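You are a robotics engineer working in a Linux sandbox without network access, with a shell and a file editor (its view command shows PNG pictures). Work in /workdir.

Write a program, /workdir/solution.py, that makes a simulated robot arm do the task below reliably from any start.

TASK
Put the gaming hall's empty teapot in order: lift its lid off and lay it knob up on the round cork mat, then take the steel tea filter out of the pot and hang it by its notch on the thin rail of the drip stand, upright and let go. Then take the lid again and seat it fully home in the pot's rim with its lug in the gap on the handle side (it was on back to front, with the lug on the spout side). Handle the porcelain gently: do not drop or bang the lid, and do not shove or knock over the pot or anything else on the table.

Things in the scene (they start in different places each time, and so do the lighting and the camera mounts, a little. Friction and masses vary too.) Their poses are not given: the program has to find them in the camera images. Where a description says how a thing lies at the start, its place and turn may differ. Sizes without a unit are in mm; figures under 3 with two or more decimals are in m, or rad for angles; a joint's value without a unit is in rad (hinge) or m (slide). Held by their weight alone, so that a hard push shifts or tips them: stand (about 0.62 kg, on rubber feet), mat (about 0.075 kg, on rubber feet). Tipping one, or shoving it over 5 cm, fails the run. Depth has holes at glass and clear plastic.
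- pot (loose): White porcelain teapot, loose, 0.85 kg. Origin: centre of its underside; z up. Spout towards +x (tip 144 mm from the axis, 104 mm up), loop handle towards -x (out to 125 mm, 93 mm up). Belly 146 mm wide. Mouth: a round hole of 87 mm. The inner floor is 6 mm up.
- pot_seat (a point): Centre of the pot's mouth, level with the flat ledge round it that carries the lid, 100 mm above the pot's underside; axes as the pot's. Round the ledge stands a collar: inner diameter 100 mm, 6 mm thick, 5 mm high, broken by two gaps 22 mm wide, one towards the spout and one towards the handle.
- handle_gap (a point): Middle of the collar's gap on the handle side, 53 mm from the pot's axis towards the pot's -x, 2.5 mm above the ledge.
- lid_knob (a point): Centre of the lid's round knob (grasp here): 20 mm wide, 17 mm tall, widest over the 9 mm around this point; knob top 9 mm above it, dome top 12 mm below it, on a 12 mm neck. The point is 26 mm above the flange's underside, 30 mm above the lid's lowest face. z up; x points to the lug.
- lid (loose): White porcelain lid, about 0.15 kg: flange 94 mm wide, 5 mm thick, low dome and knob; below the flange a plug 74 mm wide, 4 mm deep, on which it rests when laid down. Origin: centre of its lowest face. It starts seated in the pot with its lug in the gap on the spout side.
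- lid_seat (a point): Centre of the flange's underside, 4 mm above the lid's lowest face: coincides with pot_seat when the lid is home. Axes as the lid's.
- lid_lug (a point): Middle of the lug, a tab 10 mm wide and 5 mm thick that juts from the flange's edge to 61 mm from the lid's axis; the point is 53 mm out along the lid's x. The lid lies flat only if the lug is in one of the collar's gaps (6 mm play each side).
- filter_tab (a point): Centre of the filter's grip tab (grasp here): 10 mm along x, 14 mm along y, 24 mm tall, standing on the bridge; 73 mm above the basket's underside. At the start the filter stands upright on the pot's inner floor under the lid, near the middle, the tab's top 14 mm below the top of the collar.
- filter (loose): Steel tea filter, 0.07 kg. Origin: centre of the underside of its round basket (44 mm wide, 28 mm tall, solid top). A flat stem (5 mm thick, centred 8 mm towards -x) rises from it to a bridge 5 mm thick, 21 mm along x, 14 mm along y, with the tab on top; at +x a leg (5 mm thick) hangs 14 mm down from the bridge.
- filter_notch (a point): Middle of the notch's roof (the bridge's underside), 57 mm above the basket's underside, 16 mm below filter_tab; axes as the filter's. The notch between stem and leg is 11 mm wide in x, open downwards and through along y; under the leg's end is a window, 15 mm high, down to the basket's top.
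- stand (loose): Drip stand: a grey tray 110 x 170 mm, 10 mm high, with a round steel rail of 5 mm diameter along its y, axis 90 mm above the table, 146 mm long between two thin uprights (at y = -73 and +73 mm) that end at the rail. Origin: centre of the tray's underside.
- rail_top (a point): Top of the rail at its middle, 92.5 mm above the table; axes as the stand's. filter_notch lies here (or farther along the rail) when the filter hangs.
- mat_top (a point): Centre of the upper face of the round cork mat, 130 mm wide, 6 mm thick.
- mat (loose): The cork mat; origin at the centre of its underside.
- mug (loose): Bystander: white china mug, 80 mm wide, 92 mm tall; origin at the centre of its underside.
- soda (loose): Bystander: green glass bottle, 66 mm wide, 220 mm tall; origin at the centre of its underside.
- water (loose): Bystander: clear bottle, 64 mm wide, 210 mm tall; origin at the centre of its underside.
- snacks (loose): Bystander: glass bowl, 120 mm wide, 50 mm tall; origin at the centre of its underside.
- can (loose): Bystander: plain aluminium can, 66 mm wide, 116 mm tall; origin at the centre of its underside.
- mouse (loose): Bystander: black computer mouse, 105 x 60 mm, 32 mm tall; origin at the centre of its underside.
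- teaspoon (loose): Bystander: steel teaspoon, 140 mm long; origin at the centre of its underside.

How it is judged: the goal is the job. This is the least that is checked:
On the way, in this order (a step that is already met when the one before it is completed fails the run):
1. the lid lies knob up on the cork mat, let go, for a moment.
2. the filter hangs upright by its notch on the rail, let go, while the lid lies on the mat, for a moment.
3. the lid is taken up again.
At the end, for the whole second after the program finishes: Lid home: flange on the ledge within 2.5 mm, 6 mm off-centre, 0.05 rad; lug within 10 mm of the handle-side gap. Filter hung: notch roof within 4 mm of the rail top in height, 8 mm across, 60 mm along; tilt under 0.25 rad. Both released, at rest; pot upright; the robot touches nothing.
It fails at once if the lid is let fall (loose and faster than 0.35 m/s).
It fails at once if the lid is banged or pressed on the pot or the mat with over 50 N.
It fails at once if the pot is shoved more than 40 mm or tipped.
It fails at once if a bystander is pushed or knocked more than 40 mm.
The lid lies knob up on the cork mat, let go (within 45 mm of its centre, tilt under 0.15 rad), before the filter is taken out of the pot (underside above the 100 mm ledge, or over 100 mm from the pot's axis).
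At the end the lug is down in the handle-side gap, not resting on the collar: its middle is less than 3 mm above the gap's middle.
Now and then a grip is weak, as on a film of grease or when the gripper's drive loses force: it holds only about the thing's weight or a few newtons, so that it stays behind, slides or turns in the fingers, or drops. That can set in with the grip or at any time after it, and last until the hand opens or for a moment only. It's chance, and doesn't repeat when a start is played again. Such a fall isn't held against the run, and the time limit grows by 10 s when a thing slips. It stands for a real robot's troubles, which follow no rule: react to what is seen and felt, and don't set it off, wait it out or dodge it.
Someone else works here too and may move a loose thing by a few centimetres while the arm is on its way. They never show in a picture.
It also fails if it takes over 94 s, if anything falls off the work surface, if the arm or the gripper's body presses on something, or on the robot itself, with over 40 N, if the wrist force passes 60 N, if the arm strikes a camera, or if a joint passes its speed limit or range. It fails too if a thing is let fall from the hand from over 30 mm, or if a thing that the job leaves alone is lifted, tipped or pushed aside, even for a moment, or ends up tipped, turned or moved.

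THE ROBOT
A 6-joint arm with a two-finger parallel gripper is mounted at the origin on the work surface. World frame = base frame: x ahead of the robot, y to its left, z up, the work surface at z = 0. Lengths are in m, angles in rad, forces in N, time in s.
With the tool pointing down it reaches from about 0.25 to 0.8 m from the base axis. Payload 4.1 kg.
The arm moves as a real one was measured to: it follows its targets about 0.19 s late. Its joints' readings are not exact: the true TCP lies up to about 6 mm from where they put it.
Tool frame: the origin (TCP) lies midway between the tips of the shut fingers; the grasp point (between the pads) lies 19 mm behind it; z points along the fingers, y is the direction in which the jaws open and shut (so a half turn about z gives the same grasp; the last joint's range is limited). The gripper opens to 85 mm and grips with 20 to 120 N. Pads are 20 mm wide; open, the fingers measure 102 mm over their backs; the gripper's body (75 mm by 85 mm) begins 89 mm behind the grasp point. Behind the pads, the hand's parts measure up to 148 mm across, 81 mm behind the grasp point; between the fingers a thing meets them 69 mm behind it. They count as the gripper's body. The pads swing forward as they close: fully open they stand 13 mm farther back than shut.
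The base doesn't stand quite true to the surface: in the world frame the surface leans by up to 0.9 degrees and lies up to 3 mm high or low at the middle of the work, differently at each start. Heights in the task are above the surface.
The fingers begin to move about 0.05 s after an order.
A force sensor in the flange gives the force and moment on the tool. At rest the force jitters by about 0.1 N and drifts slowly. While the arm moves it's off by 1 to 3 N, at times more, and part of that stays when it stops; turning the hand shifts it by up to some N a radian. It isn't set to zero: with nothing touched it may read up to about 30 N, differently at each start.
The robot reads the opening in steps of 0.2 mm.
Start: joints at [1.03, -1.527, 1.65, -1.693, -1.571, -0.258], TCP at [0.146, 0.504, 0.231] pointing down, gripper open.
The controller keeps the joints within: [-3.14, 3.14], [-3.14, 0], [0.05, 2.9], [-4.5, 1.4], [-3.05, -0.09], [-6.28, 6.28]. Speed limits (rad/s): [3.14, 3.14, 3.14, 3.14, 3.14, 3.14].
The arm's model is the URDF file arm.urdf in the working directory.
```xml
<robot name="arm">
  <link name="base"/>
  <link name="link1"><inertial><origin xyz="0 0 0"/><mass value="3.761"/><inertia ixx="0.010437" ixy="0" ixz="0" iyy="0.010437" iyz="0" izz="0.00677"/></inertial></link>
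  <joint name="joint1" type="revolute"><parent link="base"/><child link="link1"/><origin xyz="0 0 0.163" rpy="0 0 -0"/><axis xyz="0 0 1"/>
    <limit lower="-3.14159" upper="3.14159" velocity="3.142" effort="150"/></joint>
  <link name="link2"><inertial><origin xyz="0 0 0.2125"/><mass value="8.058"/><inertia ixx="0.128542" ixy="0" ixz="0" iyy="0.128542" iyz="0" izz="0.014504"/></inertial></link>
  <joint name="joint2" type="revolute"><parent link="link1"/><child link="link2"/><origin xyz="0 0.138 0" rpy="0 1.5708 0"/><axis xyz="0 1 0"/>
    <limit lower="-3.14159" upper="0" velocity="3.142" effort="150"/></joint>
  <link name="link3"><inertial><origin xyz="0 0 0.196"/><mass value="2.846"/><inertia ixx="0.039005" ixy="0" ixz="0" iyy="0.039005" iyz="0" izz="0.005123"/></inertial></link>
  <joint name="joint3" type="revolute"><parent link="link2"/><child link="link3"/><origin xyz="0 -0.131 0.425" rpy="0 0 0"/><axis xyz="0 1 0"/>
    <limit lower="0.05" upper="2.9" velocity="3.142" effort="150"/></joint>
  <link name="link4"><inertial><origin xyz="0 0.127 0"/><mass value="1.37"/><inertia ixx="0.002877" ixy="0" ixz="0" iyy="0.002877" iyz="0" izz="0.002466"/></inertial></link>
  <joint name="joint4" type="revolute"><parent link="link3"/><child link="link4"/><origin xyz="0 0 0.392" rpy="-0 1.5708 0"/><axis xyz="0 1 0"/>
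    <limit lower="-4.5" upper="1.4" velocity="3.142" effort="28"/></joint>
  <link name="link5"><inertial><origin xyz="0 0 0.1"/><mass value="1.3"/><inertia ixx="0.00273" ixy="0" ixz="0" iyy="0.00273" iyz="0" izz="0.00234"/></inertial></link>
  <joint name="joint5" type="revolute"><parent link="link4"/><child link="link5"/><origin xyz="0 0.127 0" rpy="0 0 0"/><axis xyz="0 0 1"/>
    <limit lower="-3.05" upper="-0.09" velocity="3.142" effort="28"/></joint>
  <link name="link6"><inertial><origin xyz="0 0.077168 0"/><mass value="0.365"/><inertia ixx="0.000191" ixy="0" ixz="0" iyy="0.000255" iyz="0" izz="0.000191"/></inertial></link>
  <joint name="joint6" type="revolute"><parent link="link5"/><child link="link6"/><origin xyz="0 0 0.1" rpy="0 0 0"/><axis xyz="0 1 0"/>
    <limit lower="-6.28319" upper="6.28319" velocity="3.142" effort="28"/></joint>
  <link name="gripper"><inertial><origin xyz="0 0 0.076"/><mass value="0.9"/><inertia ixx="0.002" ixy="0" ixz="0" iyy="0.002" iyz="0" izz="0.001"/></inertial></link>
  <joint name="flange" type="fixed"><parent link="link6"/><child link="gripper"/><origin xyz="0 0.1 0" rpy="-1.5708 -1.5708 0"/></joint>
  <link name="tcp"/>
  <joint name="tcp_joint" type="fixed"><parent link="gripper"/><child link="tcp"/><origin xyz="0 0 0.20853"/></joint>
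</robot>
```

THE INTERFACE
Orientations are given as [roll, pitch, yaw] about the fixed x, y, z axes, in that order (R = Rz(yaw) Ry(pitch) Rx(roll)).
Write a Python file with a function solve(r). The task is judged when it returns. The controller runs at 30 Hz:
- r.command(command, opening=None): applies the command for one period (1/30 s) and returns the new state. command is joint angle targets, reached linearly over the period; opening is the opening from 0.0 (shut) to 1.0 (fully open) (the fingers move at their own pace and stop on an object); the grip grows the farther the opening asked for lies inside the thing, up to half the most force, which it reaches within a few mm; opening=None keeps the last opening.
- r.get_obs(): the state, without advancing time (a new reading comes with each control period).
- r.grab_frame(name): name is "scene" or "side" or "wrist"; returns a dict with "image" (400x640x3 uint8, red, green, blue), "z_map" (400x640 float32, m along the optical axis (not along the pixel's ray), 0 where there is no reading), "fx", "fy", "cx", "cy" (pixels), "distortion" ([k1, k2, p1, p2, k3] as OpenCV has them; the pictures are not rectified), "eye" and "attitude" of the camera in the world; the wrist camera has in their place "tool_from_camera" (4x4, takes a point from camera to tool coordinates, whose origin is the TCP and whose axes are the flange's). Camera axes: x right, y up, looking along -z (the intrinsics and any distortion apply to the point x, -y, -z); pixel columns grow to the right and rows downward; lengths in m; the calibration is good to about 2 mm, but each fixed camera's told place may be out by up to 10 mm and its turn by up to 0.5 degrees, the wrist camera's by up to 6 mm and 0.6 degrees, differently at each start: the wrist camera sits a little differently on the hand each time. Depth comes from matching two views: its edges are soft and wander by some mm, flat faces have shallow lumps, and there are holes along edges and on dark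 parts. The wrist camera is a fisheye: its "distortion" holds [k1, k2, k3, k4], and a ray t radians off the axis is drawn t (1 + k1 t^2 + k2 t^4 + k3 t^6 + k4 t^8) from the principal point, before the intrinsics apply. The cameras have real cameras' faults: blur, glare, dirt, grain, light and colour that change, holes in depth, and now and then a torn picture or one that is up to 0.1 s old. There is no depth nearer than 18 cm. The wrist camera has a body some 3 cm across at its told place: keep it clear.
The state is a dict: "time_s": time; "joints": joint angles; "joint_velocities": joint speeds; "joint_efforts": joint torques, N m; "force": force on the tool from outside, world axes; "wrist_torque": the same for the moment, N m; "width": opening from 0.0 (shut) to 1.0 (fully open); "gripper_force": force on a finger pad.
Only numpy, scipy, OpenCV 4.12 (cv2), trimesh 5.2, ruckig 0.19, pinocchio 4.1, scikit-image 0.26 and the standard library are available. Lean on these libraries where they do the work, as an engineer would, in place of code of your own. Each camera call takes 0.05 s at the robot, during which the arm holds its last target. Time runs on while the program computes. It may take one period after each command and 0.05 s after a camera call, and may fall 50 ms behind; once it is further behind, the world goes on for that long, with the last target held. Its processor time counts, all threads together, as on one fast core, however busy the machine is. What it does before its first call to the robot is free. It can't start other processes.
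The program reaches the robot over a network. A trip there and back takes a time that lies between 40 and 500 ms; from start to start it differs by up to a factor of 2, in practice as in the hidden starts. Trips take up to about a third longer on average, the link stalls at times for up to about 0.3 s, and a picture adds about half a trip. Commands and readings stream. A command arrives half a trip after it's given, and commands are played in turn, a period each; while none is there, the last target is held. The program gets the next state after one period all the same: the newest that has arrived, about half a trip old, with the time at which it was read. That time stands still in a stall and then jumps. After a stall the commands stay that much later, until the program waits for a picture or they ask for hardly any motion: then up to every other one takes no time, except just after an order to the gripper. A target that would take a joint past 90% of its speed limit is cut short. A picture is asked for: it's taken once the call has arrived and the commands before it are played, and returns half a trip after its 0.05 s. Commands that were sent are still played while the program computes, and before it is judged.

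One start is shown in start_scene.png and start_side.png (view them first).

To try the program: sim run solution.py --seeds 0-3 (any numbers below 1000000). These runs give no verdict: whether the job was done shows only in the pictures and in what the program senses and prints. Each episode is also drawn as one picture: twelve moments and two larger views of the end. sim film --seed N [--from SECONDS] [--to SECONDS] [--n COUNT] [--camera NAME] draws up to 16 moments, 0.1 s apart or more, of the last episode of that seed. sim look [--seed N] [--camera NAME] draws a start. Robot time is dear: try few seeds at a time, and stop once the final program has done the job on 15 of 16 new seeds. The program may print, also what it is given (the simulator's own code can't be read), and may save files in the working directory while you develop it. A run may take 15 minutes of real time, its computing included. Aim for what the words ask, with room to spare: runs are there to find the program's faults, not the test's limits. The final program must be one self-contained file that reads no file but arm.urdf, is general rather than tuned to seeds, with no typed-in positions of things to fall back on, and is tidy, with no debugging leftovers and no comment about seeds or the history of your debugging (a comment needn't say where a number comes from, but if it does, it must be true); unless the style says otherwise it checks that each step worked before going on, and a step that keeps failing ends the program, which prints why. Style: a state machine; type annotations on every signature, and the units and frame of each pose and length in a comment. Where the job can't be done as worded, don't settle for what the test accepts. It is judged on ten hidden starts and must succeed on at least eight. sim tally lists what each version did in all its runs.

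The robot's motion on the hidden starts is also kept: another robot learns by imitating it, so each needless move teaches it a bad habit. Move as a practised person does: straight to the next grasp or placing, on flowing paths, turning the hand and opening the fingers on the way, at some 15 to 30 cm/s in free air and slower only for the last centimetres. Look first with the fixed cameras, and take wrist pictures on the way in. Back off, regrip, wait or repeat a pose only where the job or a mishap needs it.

View /workdir/start_scene.png

View /workdir/start_side.png

```bash
cd /workdir; ls -la; sim --help; sim run --help; sim film --help; sim look --help; nproc; python -V
```

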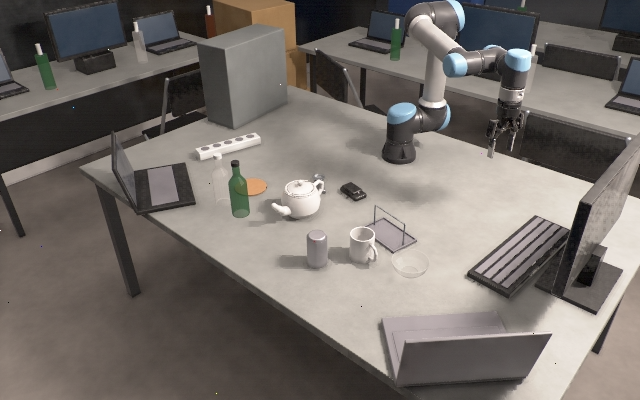

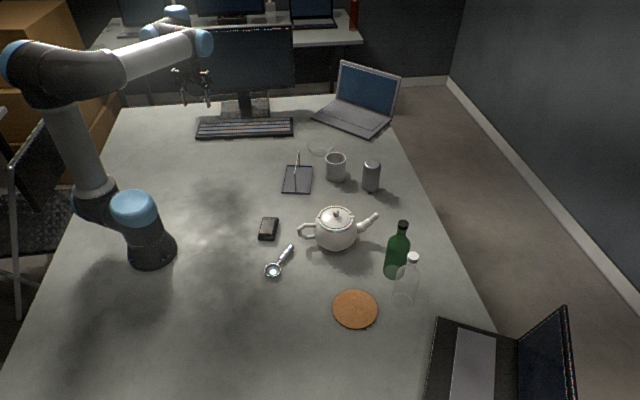

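```text
total 696
drwxr-xr-x  3 agent agent   4096 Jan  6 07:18 .
drwxr-xr-x 23 root  root    4096 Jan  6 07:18 ..
-rw-r--r--  1 agent agent   2854 Jan  1  1970 arm.urdf
drwxr-xr-x  2 agent agent   4096 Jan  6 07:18 pics
-rw-r--r--  1 agent agent 329151 Jan  1  1970 start_scene.png
-rw-r--r--  1 agent agent 362623 Jan  1  1970 start_side.png
usage: sim [-h] {run,look,film,tally} ...

positional arguments:
  {run,look,film,tally}

options:
  -h, --help            show this help message and exit
usage: sim run [-h] [--seeds SEEDS] [--film] program

positional arguments:
  program

options:
  -h, --help     show this help message and exit
  --seeds SEEDS
  --film
usage: sim film [-h] [--seed SEED] [--from START] [--to STOP] [--n N]
                [--camera CAMERA]

options:
  -h, --help       show this help message and exit
  --seed SEED
  --from START
  --to STOP
  --n N
  --camera CAMERA
usage: sim look [-h] [--seed SEED] [--camera CAMERA]

options:
  -h, --help       show this help message and exit
  --seed SEED
  --camera CAMERA
4
Python 3.13.15
```

```bash
cd /workdir; for s in 1 2 3 4 5 6; do sim look --seed $s --camera side; done; sim look --seed 1 --camera wrist; sim look --seed 1; ls pics; sim tally
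```

```text
picture: /workdir/pics/look_1.png
picture: /workdir/pics/look_2.png
picture: /workdir/pics/look_3.png
picture: /workdir/pics/look_4.png
picture: /workdir/pics/look_5.png
picture: /workdir/pics/look_6.png
picture: /workdir/pics/look_7.png
picture: /workdir/pics/look_8.png
look_1.png
look_2.png
look_3.png
look_4.png
look_5.png
look_6.png
look_7.png
look_8.png
no runs yet
```

```bash
cd /workdir; cat > mont.py <<'E'
import sys,cv2,numpy as np
out=sys.argv[1]; c=int(sys.argv[2]); ims=[cv2.imread(f) for f in sys.argv[3:]]
h,w=ims[0].shape[:2]; ims=[cv2.resize(i,(w,h)) for i in ims]
while len(ims)%c: ims.append(ims[0]*0)
cv2.imwrite(out,np.vstack([np.hstack(ims[i:i+c]) for i in range(0,len(ims),c)]))
E
python mont.py m.png 2 pics/look_[1-8].png; python -c "import matplotlib"
```

View /workdir/m.png

```text
Traceback (most recent call last):
  File "<string>", line 1, in <module>
    import matplotlib
ModuleNotFoundError: No module named 'matplotlib'
```

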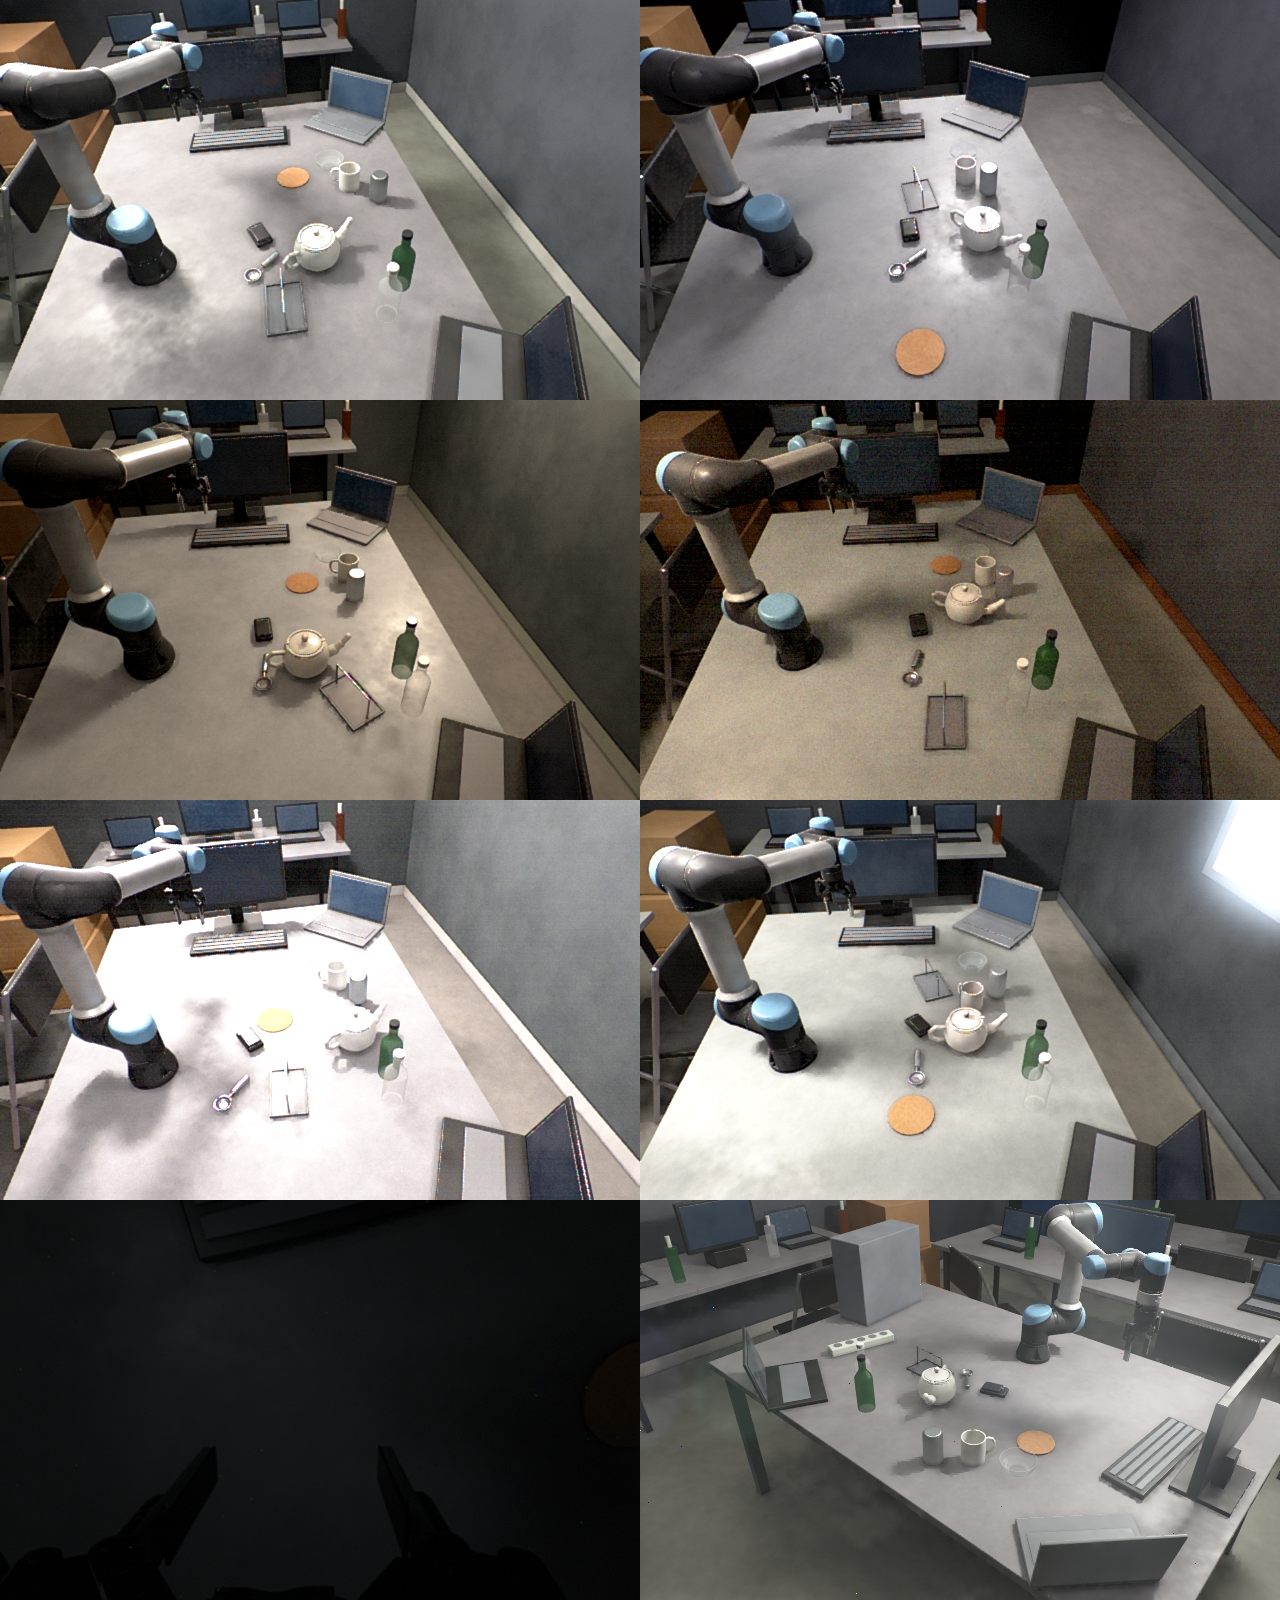

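```bash
cd /workdir; mkdir -p data; cat > grab.py <<'E'
import pickle,time,os,numpy as np
def solve(r):
    o=r.get_obs(); d={'obs':[o]}
    for n in ['scene','side','wrist','scene','side','wrist']:
        f=r.grab_frame(n); d.setdefault(n,[]).append(f); o=r.get_obs(); d['obs'].append(o); print(n,o['time_s'])
    tag='%d'%(abs(d['side'][0]['eye'][0])*1e6)
    print(tag,o)
    for n in ['scene','side','wrist']: print({k:(v if np.size(v)<20 else np.shape(v)) for k,v in d[n][0].items()})
    pickle.dump(d,open('data/g_%s.pkl'%tag,'wb'))
E
time sim run grab.py --seeds 0-5; ls data pics
```

```text
seed 0: ran (2.04 s)
  peaks (forces smoothed over 0.04 s; joint_speed as a share of its limit): {'wrist_N': 0.02, 'joint_speed': 0.0}
  printed:
    scene 0.1
    side 0.225
    wrist 0.35
    scene 0.475
    side 0.6
    wrist 0.7167
    416782 {'time_s': 0.7167, 'joints': array([ 1.0299  , -1.527096,  1.649604, -1.6932  , -1.5708  , -0.258096]), 'joint_velocities': array([ 0.00033371,  0.00047521, -0.00090368,  0.00011228,  0.00021965,
           -0.00018858]), 'joint_efforts': array([-8.30786726e-03, -2.53799520e+01, -2.29003399e+01, -2.48139380e+00,
           -2.16642921e-02,  8.81389414e-03]), 'force': array([  4.82388159,   8.8232415 , -14.44400323]), 'wrist_torque': array([ 0.2278298 , -0.28441972, -0.09626083]), 'gripper_force': 0.0, 'width': 1.0007259953161591}
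    {'image': (400, 640, 3), 'z_map': (400, 640), 'fx': 513.8888888888889, 'fy': 513.8888888888889, 'cx': 319.5, 'cy': 199.5, 'distortion': array([0., 0., 0., 0., 0.]), 'eye': array([1.70498418, 1.08946239, 1.12744378]), 'attitude': array([ 0.97304364, -0.0179407 ,  2.30999688])}
    {'image': (400, 640, 3), 'z_map': (400, 640), 'fx': 391.65, 'fy': 391.16, 'cx': 327.07, 'cy': 201.83, 'distortion': array([-0.05285,  0.06207,  0.00023,  0.00036, -0.02104]), 'eye': array([ 0.41678268, -0.92233384,  0.94559048]), 'attitude': array([ 0.86926253, -0.00138877, -0.17439578])}
    {'image': (400, 640, 3), 'z_map': (400, 640), 'fx': 352.83333333333337, 'fy': 353.7222222222223, 'cx': 319.5, 'cy': 199.5, 'distortion': array([ 0.36997,  1.08953, -2.08584,  0.91086]), 'tool_from_camera': array([[ 6.80355955e-04,  9.63094866e-01,  2.69161321e-01,
             8.08368566e-02],
           [ 9.99999589e-01, -4.93730018e-04, -7.61055969e-04,
             7.09864284e-03],
           [-6.00076072e-04,  2.69161728e-01, -9.63094805e-01,
            -1.88427566e-01],
           [ 0.00000000e+00,  0.00000000e+00,  0.00000000e+00,
             1.00000000e+00]])}
seed 1: ran (2.1 s)
  peaks (forces smoothed over 0.04 s; joint_speed as a share of its limit): {'wrist_N': 0.03, 'joint_speed': 0.0}
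  printed:
    scene 0.1083
    side 0.2333
    wrist 0.375
    scene 0.5083
    side 0.6417
    wrist 0.775
    428235 {'time_s': 0.775, 'joints': array([ 1.0299  , -1.527108,  1.649604, -1.6932  , -1.5708  , -0.258096]), 'joint_velocities': array([ 7.20390396e-05, -9.66596758e-04,  2.46474476e-04, -1.63339654e-03,
           -1.20253920e-03,  9.37961951e-04]), 'joint_efforts': array([-3.77987982e-01, -2.47982483e+01, -2.29659823e+01, -2.51081787e+00,
           -2.39710060e-02, -6.62119236e-03]), 'force': array([ 1.04835684, -8.65791554, -4.0771017 ]), 'wrist_torque': array([-0.09786788,  0.0228647 , -0.10591539]), 'gripper_force': 0.0, 'width': 1.0007259953161591}
    {'image': (400, 640, 3), 'z_map': (400, 640), 'fx': 513.8888888888889, 'fy': 513.8888888888889, 'cx': 319.5, 'cy': 199.5, 'distortion': array([0., 0., 0., 0., 0.]), 'eye': array([1.722453  , 1.07947158, 1.05932914]), 'attitude': array([ 0.99419675, -0.01554585,  2.29825348])}
    {'image': (400, 640, 3), 'z_map': (400, 640), 'fx': 391.65, 'fy': 391.16, 'cx': 327.07, 'cy': 201.83, 'distortion': array([-0.05285,  0.06207,  0.00023,  0.00036, -0.02104]), 'eye': array([ 0.4282358 , -0.89969627,  0.96874442]), 'attitude': array([ 0.84460406,  0.03481219, -0.19972304])}
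    {'image': (400, 640, 3), 'z_map': (400, 640), 'fx': 352.83333333333337, 'fy': 353.7222222222223, 'cx': 319.5, 'cy': 199.5, 'distortion': array([ 0.36997,  1.08953, -2.08584,  0.91086]), 'tool_from_camera': array([[ 6.80355955e-04,  9.63094866e-01,  2.69161321e-01,
             8.08370428e-02],
           [ 9.99999589e-01, -4.93730018e-04, -7.61055969e-04,
             7.09804923e-03],
           [-6.00076072e-04,  2.69161728e-01, -9.63094805e-01,
            -1.88433385e-01],
           [ 0.00000000e+00,  0.00000000e+00,  0.00000000e+00,
             1.00000000e+00]])}
seed 2: ran (2.03 s)
  peaks (forces smoothed over 0.04 s; joint_speed as a share of its limit): {'wrist_N': 0.02, 'joint_speed': 0.0}
  printed:
    scene 0.0917
    side 0.2167
    wrist 0.3417
    scene 0.4583
    side 0.5833
    wrist 0.7083
    411006 {'time_s': 0.7083, 'joints': array([ 1.0299  , -1.527096,  1.649604, -1.6932  , -1.5708  , -0.258096]), 'joint_velocities': array([ 5.44818584e-04, -1.50766490e-05, -4.05264480e-04, -5.89139955e-04,
           -7.23163324e-04, -1.28506162e-03]), 'joint_efforts': array([ 8.32565860e-02, -2.55192312e+01, -2.28868284e+01, -2.48051909e+00,
           -5.14542649e-03,  2.81698315e-03]), 'force': array([ -0.18834485,  -2.79059006, -12.79678769]), 'wrist_torque': array([ 0.09474764,  0.16695592, -0.04698151]), 'gripper_force': 0.0, 'width': 1.0007259953161591}
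    {'image': (400, 640, 3), 'z_map': (400, 640), 'fx': 513.8888888888889, 'fy': 513.8888888888889, 'cx': 319.5, 'cy': 199.5, 'distortion': array([0., 0., 0., 0., 0.]), 'eye': array([1.71979149, 1.09672039, 1.11145365]), 'attitude': array([0.97404686, 0.01252661, 2.30148866])}
    {'image': (400, 640, 3), 'z_map': (400, 640), 'fx': 391.65, 'fy': 391.16, 'cx': 327.07, 'cy': 201.83, 'distortion': array([-0.05285,  0.06207,  0.00023,  0.00036, -0.02104]), 'eye': array([ 0.41100616, -0.90432402,  0.97733442]), 'attitude': array([ 0.84228103, -0.01323128, -0.19044208])}
    {'image': (400, 640, 3), 'z_map': (400, 640), 'fx': 352.83333333333337, 'fy': 353.7222222222223, 'cx': 319.5, 'cy': 199.5, 'distortion': array([ 0.36997,  1.08953, -2.08584,  0.91086]), 'tool_from_camera': array([[ 6.80355955e-04,  9.63094866e-01,  2.69161321e-01,
             8.08297528e-02],
           [ 9.99999589e-01, -4.93730018e-04, -7.61055969e-04,
             7.09848035e-03],
           [-6.00076072e-04,  2.69161728e-01, -9.63094805e-01,
            -1.88440743e-01],
           [ 0.00000000e+00,  0.00000000e+00,  0.00000000e+00,
             1.00000000e+00]])}
seed 3: ran (2.02 s)
  peaks (forces smoothed over 0.04 s; joint_speed as a share of its limit): {'wrist_N': 0.03, 'joint_speed': 0.0}
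  printed:
    scene 0.1
    side 0.2083
    wrist 0.3333
    scene 0.45
    side 0.575
    wrist 0.6917
    381864 {'time_s': 0.6917, 'joints': array([ 1.0299  , -1.527096,  1.649592, -1.6932  , -1.5708  , -0.258096]), 'joint_velocities': array([ 0.00203668, -0.0001739 , -0.00018208,  0.0004971 ,  0.00126945,
            0.00081104]), 'joint_efforts': array([ 4.43720686e-01, -2.55551259e+01, -2.28797773e+01, -2.47532139e+00,
            6.33154074e-03,  5.16356027e-03]), 'force': array([4.14914609, 0.15415103, 1.08422085]), 'wrist_torque': array([ 0.0155651 , -0.06308338, -0.01603616]), 'gripper_force': 0.0, 'width': 1.0007259953161591}
    {'image': (400, 640, 3), 'z_map': (400, 640), 'fx': 513.8888888888889, 'fy': 513.8888888888889, 'cx': 319.5, 'cy': 199.5, 'distortion': array([0., 0., 0., 0., 0.]), 'eye': array([1.70671771, 1.08889343, 1.1187802 ]), 'attitude': array([0.96956915, 0.01507393, 2.30685327])}
    {'image': (400, 640, 3), 'z_map': (400, 640), 'fx': 391.65, 'fy': 391.16, 'cx': 327.07, 'cy': 201.83, 'distortion': array([-0.05285,  0.06207,  0.00023,  0.00036, -0.02104]), 'eye': array([ 0.38186433, -0.89081334,  0.94429403]), 'attitude': array([ 0.85543365, -0.02401243, -0.18793454])}
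    {'image': (400, 640, 3), 'z_map': (400, 640), 'fx': 352.83333333333337, 'fy': 353.7222222222223, 'cx': 319.5, 'cy': 199.5, 'distortion': array([ 0.36997,  1.08953, -2.08584,  0.91086]), 'tool_from_camera': array([[ 6.80355955e-04,  9.63094866e-01,  2.69161321e-01,
             8.08344769e-02],
           [ 9.99999589e-01, -4.93730018e-04, -7.61055969e-04,
             7.09864549e-03],
           [-6.00076072e-04,  2.69161728e-01, -9.63094805e-01,
            -1.88431123e-01],
           [ 0.00000000e+00,  0.00000000e+00,  0.00000000e+00,
             1.00000000e+00]])}
seed 4: ran (2.01 s)
  peaks (forces smoothed over 0.04 s; joint_speed as a share of its limit): {'wrist_N': 0.02, 'joint_speed': 0.0}
  printed:
    scene 0.0917
    side 0.2083
    wrist 0.3333
    scene 0.45
    side 0.5583
    wrist 0.6917
    440348 {'time_s': 0.6917, 'joints': array([ 1.0299  , -1.527096,  1.649604, -1.6932  , -1.5708  , -0.258096]), 'joint_velocities': array([ 5.00467754e-04,  5.46251240e-04,  7.98491376e-04,  7.36430563e-05,
           -1.08725608e-03, -6.35360408e-04]), 'joint_efforts': array([-2.77737428e-01, -2.48151731e+01, -2.29582814e+01, -2.51151003e+00,
           -1.42420014e-02,  2.06475821e-03]), 'force': array([-10.94489489,  -1.23335864,  -3.23332525]), 'wrist_torque': array([ 0.00251657,  0.34355307, -0.12227966]), 'gripper_force': 0.0, 'width': 1.0007259953161591}
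    {'image': (400, 640, 3), 'z_map': (400, 640), 'fx': 513.8888888888889, 'fy': 513.8888888888889, 'cx': 319.5, 'cy': 199.5, 'distortion': array([0., 0., 0., 0., 0.]), 'eye': array([1.73005992, 1.12046141, 1.09315317]), 'attitude': array([1.00469560e+00, 1.62278142e-03, 2.29540295e+00])}
    {'image': (400, 640, 3), 'z_map': (400, 640), 'fx': 391.65, 'fy': 391.16, 'cx': 327.07, 'cy': 201.83, 'distortion': array([-0.05285,  0.06207,  0.00023,  0.00036, -0.02104]), 'eye': array([ 0.44034845, -0.92640552,  0.9876469 ]), 'attitude': array([ 0.84654858,  0.01036186, -0.13507398])}
    {'image': (400, 640, 3), 'z_map': (400, 640), 'fx': 352.83333333333337, 'fy': 353.7222222222223, 'cx': 319.5, 'cy': 199.5, 'distortion': array([ 0.36997,  1.08953, -2.08584,  0.91086]), 'tool_from_camera': array([[ 6.80355955e-04,  9.63094866e-01,  2.69161321e-01,
             8.08396963e-02],
           [ 9.99999589e-01, -4.93730018e-04, -7.61055969e-04,
             7.09764343e-03],
           [-6.00076072e-04,  2.69161728e-01, -9.63094805e-01,
            -1.88433596e-01],
           [ 0.00000000e+00,  0.00000000e+00,  0.00000000e+00,
             1.00000000e+00]])}
seed 5: ran (1.97 s)
  peaks (forces smoothed over 0.04 s; joint_speed as a share of its limit): {'wrist_N': 0.03, 'joint_speed': 0.0}
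  printed:
    scene 0.0917
    side 0.2083
    wrist 0.3167
    scene 0.4333
    side 0.5417
    wrist 0.6583
    397310 {'time_s': 0.6583, 'joints': array([ 1.0299  , -1.527108,  1.649604, -1.6932  , -1.5708  , -0.258096]), 'joint_velocities': array([ 0.00100576,  0.00052656,  0.00043911,  0.0010487 , -0.0009915 ,
           -0.00097541]), 'joint_efforts': array([-5.81570609e-03, -2.55408297e+01, -2.28883676e+01, -2.47755745e+00,
           -1.85039711e-02, -3.10051602e-03]), 'force': array([  2.09784764, -10.11966617,  -1.95436496]), 'wrist_torque': array([-0.59687474, -0.18684763,  0.4096496 ]), 'gripper_force': 0.0, 'width': 1.0007259953161591}
    {'image': (400, 640, 3), 'z_map': (400, 640), 'fx': 513.8888888888889, 'fy': 513.8888888888889, 'cx': 319.5, 'cy': 199.5, 'distortion': array([0., 0., 0., 0., 0.]), 'eye': array([1.71323283, 1.07489939, 1.11256799]), 'attitude': array([ 0.98194696, -0.02949274,  2.33153281])}
    {'image': (400, 640, 3), 'z_map': (400, 640), 'fx': 391.65, 'fy': 391.16, 'cx': 327.07, 'cy': 201.83, 'distortion': array([-0.05285,  0.06207,  0.00023,  0.00036, -0.02104]), 'eye': array([ 0.39731072, -0.91665619,  0.96021672]), 'attitude': array([ 0.8754174 ,  0.02218961, -0.20326809])}
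    {'image': (400, 640, 3), 'z_map': (400, 640), 'fx': 352.83333333333337, 'fy': 353.7222222222223, 'cx': 319.5, 'cy': 199.5, 'distortion': array([ 0.36997,  1.08953, -2.08584,  0.91086]), 'tool_from_camera': array([[ 6.80355955e-04,  9.63094866e-01,  2.69161321e-01,
             8.08293486e-02],
           [ 9.99999589e-01, -4.93730018e-04, -7.61055969e-04,
             7.09888048e-03],
           [-6.00076072e-04,  2.69161728e-01, -9.63094805e-01,
            -1.88436941e-01],
           [ 0.00000000e+00,  0.00000000e+00,  0.00000000e+00,
             1.00000000e+00]])}
6 run
data:
g_381864.pkl
g_397310.pkl
g_411006.pkl
g_416782.pkl
g_428235.pkl
g_440348.pkl

pics:
look_1.png
look_2.png
look_3.png
look_4.png
look_5.png
look_6.png
look_7.png
look_8.png

real	0m12.892s
user	0m0.029s
sys	0m0.000s
```

```bash
cd /workdir; cat > lib.py <<'E'
import numpy as np,cv2,pickle,glob
from scipy.spatial.transform import Rotation as Rot
import pinocchio as pin
M=pin.buildModelFromUrdf('arm.urdf');D=M.createData();FID=M.getFrameId('tcp')
def fk(q):
    pin.framesForwardKinematics(M,D,np.asarray(q,float));return D.oMf[FID].homogeneous.copy()
def rays(f):
    u,v=np.meshgrid(np.arange(640.),np.arange(400.))
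    K=np.array([[f['fx'],0,f['cx']],[0,f['fy'],f['cy']],[0,0,1]])
    p=np.stack([u,v],-1).reshape(-1,1,2)
    if len(f['distortion'])==4:
        k=f['distortion'];t=np.linspace(0,1.0,2000);td=t*(1+k[0]*t**2+k[1]*t**4+k[2]*t**6+k[3]*t**8)
        x=(u-f['cx'])/f['fx'];y=(v-f['cy'])/f['fy'];rd=np.hypot(x,y)
        s=np.tan(np.interp(rd,td,t))/rd; n=np.stack([x*s,y*s],-1)
    else: n=cv2.undistortPoints(p,K,f['distortion']).reshape(400,640,2)
    return np.dstack([n[...,0],-n[...,1],-np.ones((400,640))])
def pose(f,q=None):
    if 'eye' in f:
        T=np.eye(4);T[:3,:3]=Rot.from_euler('xyz',f['attitude']).as_matrix();T[:3,3]=f['eye'];return T
    return fk(q)@f['tool_from_camera']
def cloud(f,q=None):
    T=pose(f,q);P=(rays(f)*f['z_map'][...,None])@T[:3,:3].T+T[:3,3];P[f['z_map']==0]=np.nan;return P
def cm(z,lo,hi):
    im=cv2.applyColorMap((np.clip(np.nan_to_num((z-lo)/(hi-lo)),0,1)*255).astype(np.uint8),cv2.COLORMAP_TURBO);im[np.isnan(z)]=0;return im
def top(P,C=None,x=(0.2,0.9),y=(-0.5,0.5),res=0.002,lo=-0.01,hi=0.14):
    m=np.isfinite(P[...,0]);p=P[m];o=np.argsort(p[:,2]);p=p[o]
    H=int((x[1]-x[0])/res);W=int((y[1]-y[0])/res);i=((p[:,0]-x[0])/res).astype(int);j=((p[:,1]-y[0])/res).astype(int)
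    k=(i>=0)&(i<H)&(j>=0)&(j<W);Z=np.full((H,W),np.nan);Z[i[k],j[k]]=p[k,2];return cm(Z,lo,hi)
E
cat > v1.py <<'E'
from lib import *
rows=[]
for fn in ['416782','440348','397310']:
    d=pickle.load(open('data/g_%s.pkl'%fn,'rb'));q=d['obs'][0]['joints']
    rows.append(np.hstack([cm(cloud(d[n][0],q)[...,2],-0.02,0.14) for n in ['scene','side','wrist']]))
cv2.imwrite('m.png',np.vstack(rows))
print(fk(q))
ims=[]
for fn in sorted(glob.glob('data/g_*')):
    d=pickle.load(open(fn,'rb'));ims.append(np.vstack([f['image'][::2,::2,::-1] for f in d['wrist']]))
cv2.imwrite('m2.png',np.hstack(ims))
k=d['wrist'][0]['distortion'];t=np.linspace(0,1.3,14);print(t*(1+k[0]*t**2+k[1]*t**4+k[2]*t**6+k[3]*t**8))
E
python v1.py
```

View /workdir/m.png

View /workdir/m2.png

```text
[[ 2.79030777e-01  9.60282158e-01 -5.08248846e-05  1.46493901e-01]
 [ 9.60282153e-01 -2.79030781e-01 -9.86478634e-05  5.04131583e-01]
 [-1.08911490e-04 -2.12804396e-05 -9.99999994e-01  2.31148484e-01]
 [ 0.00000000e+00  0.00000000e+00  0.00000000e+00  1.00000000e+00]]
[0.         0.10038066 0.20328218 0.3121985  0.4316562  0.56577746
 0.71542457 0.87499561 1.03126304 1.16829972 1.28452    1.43017719
 1.77630314 2.72905034]
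```

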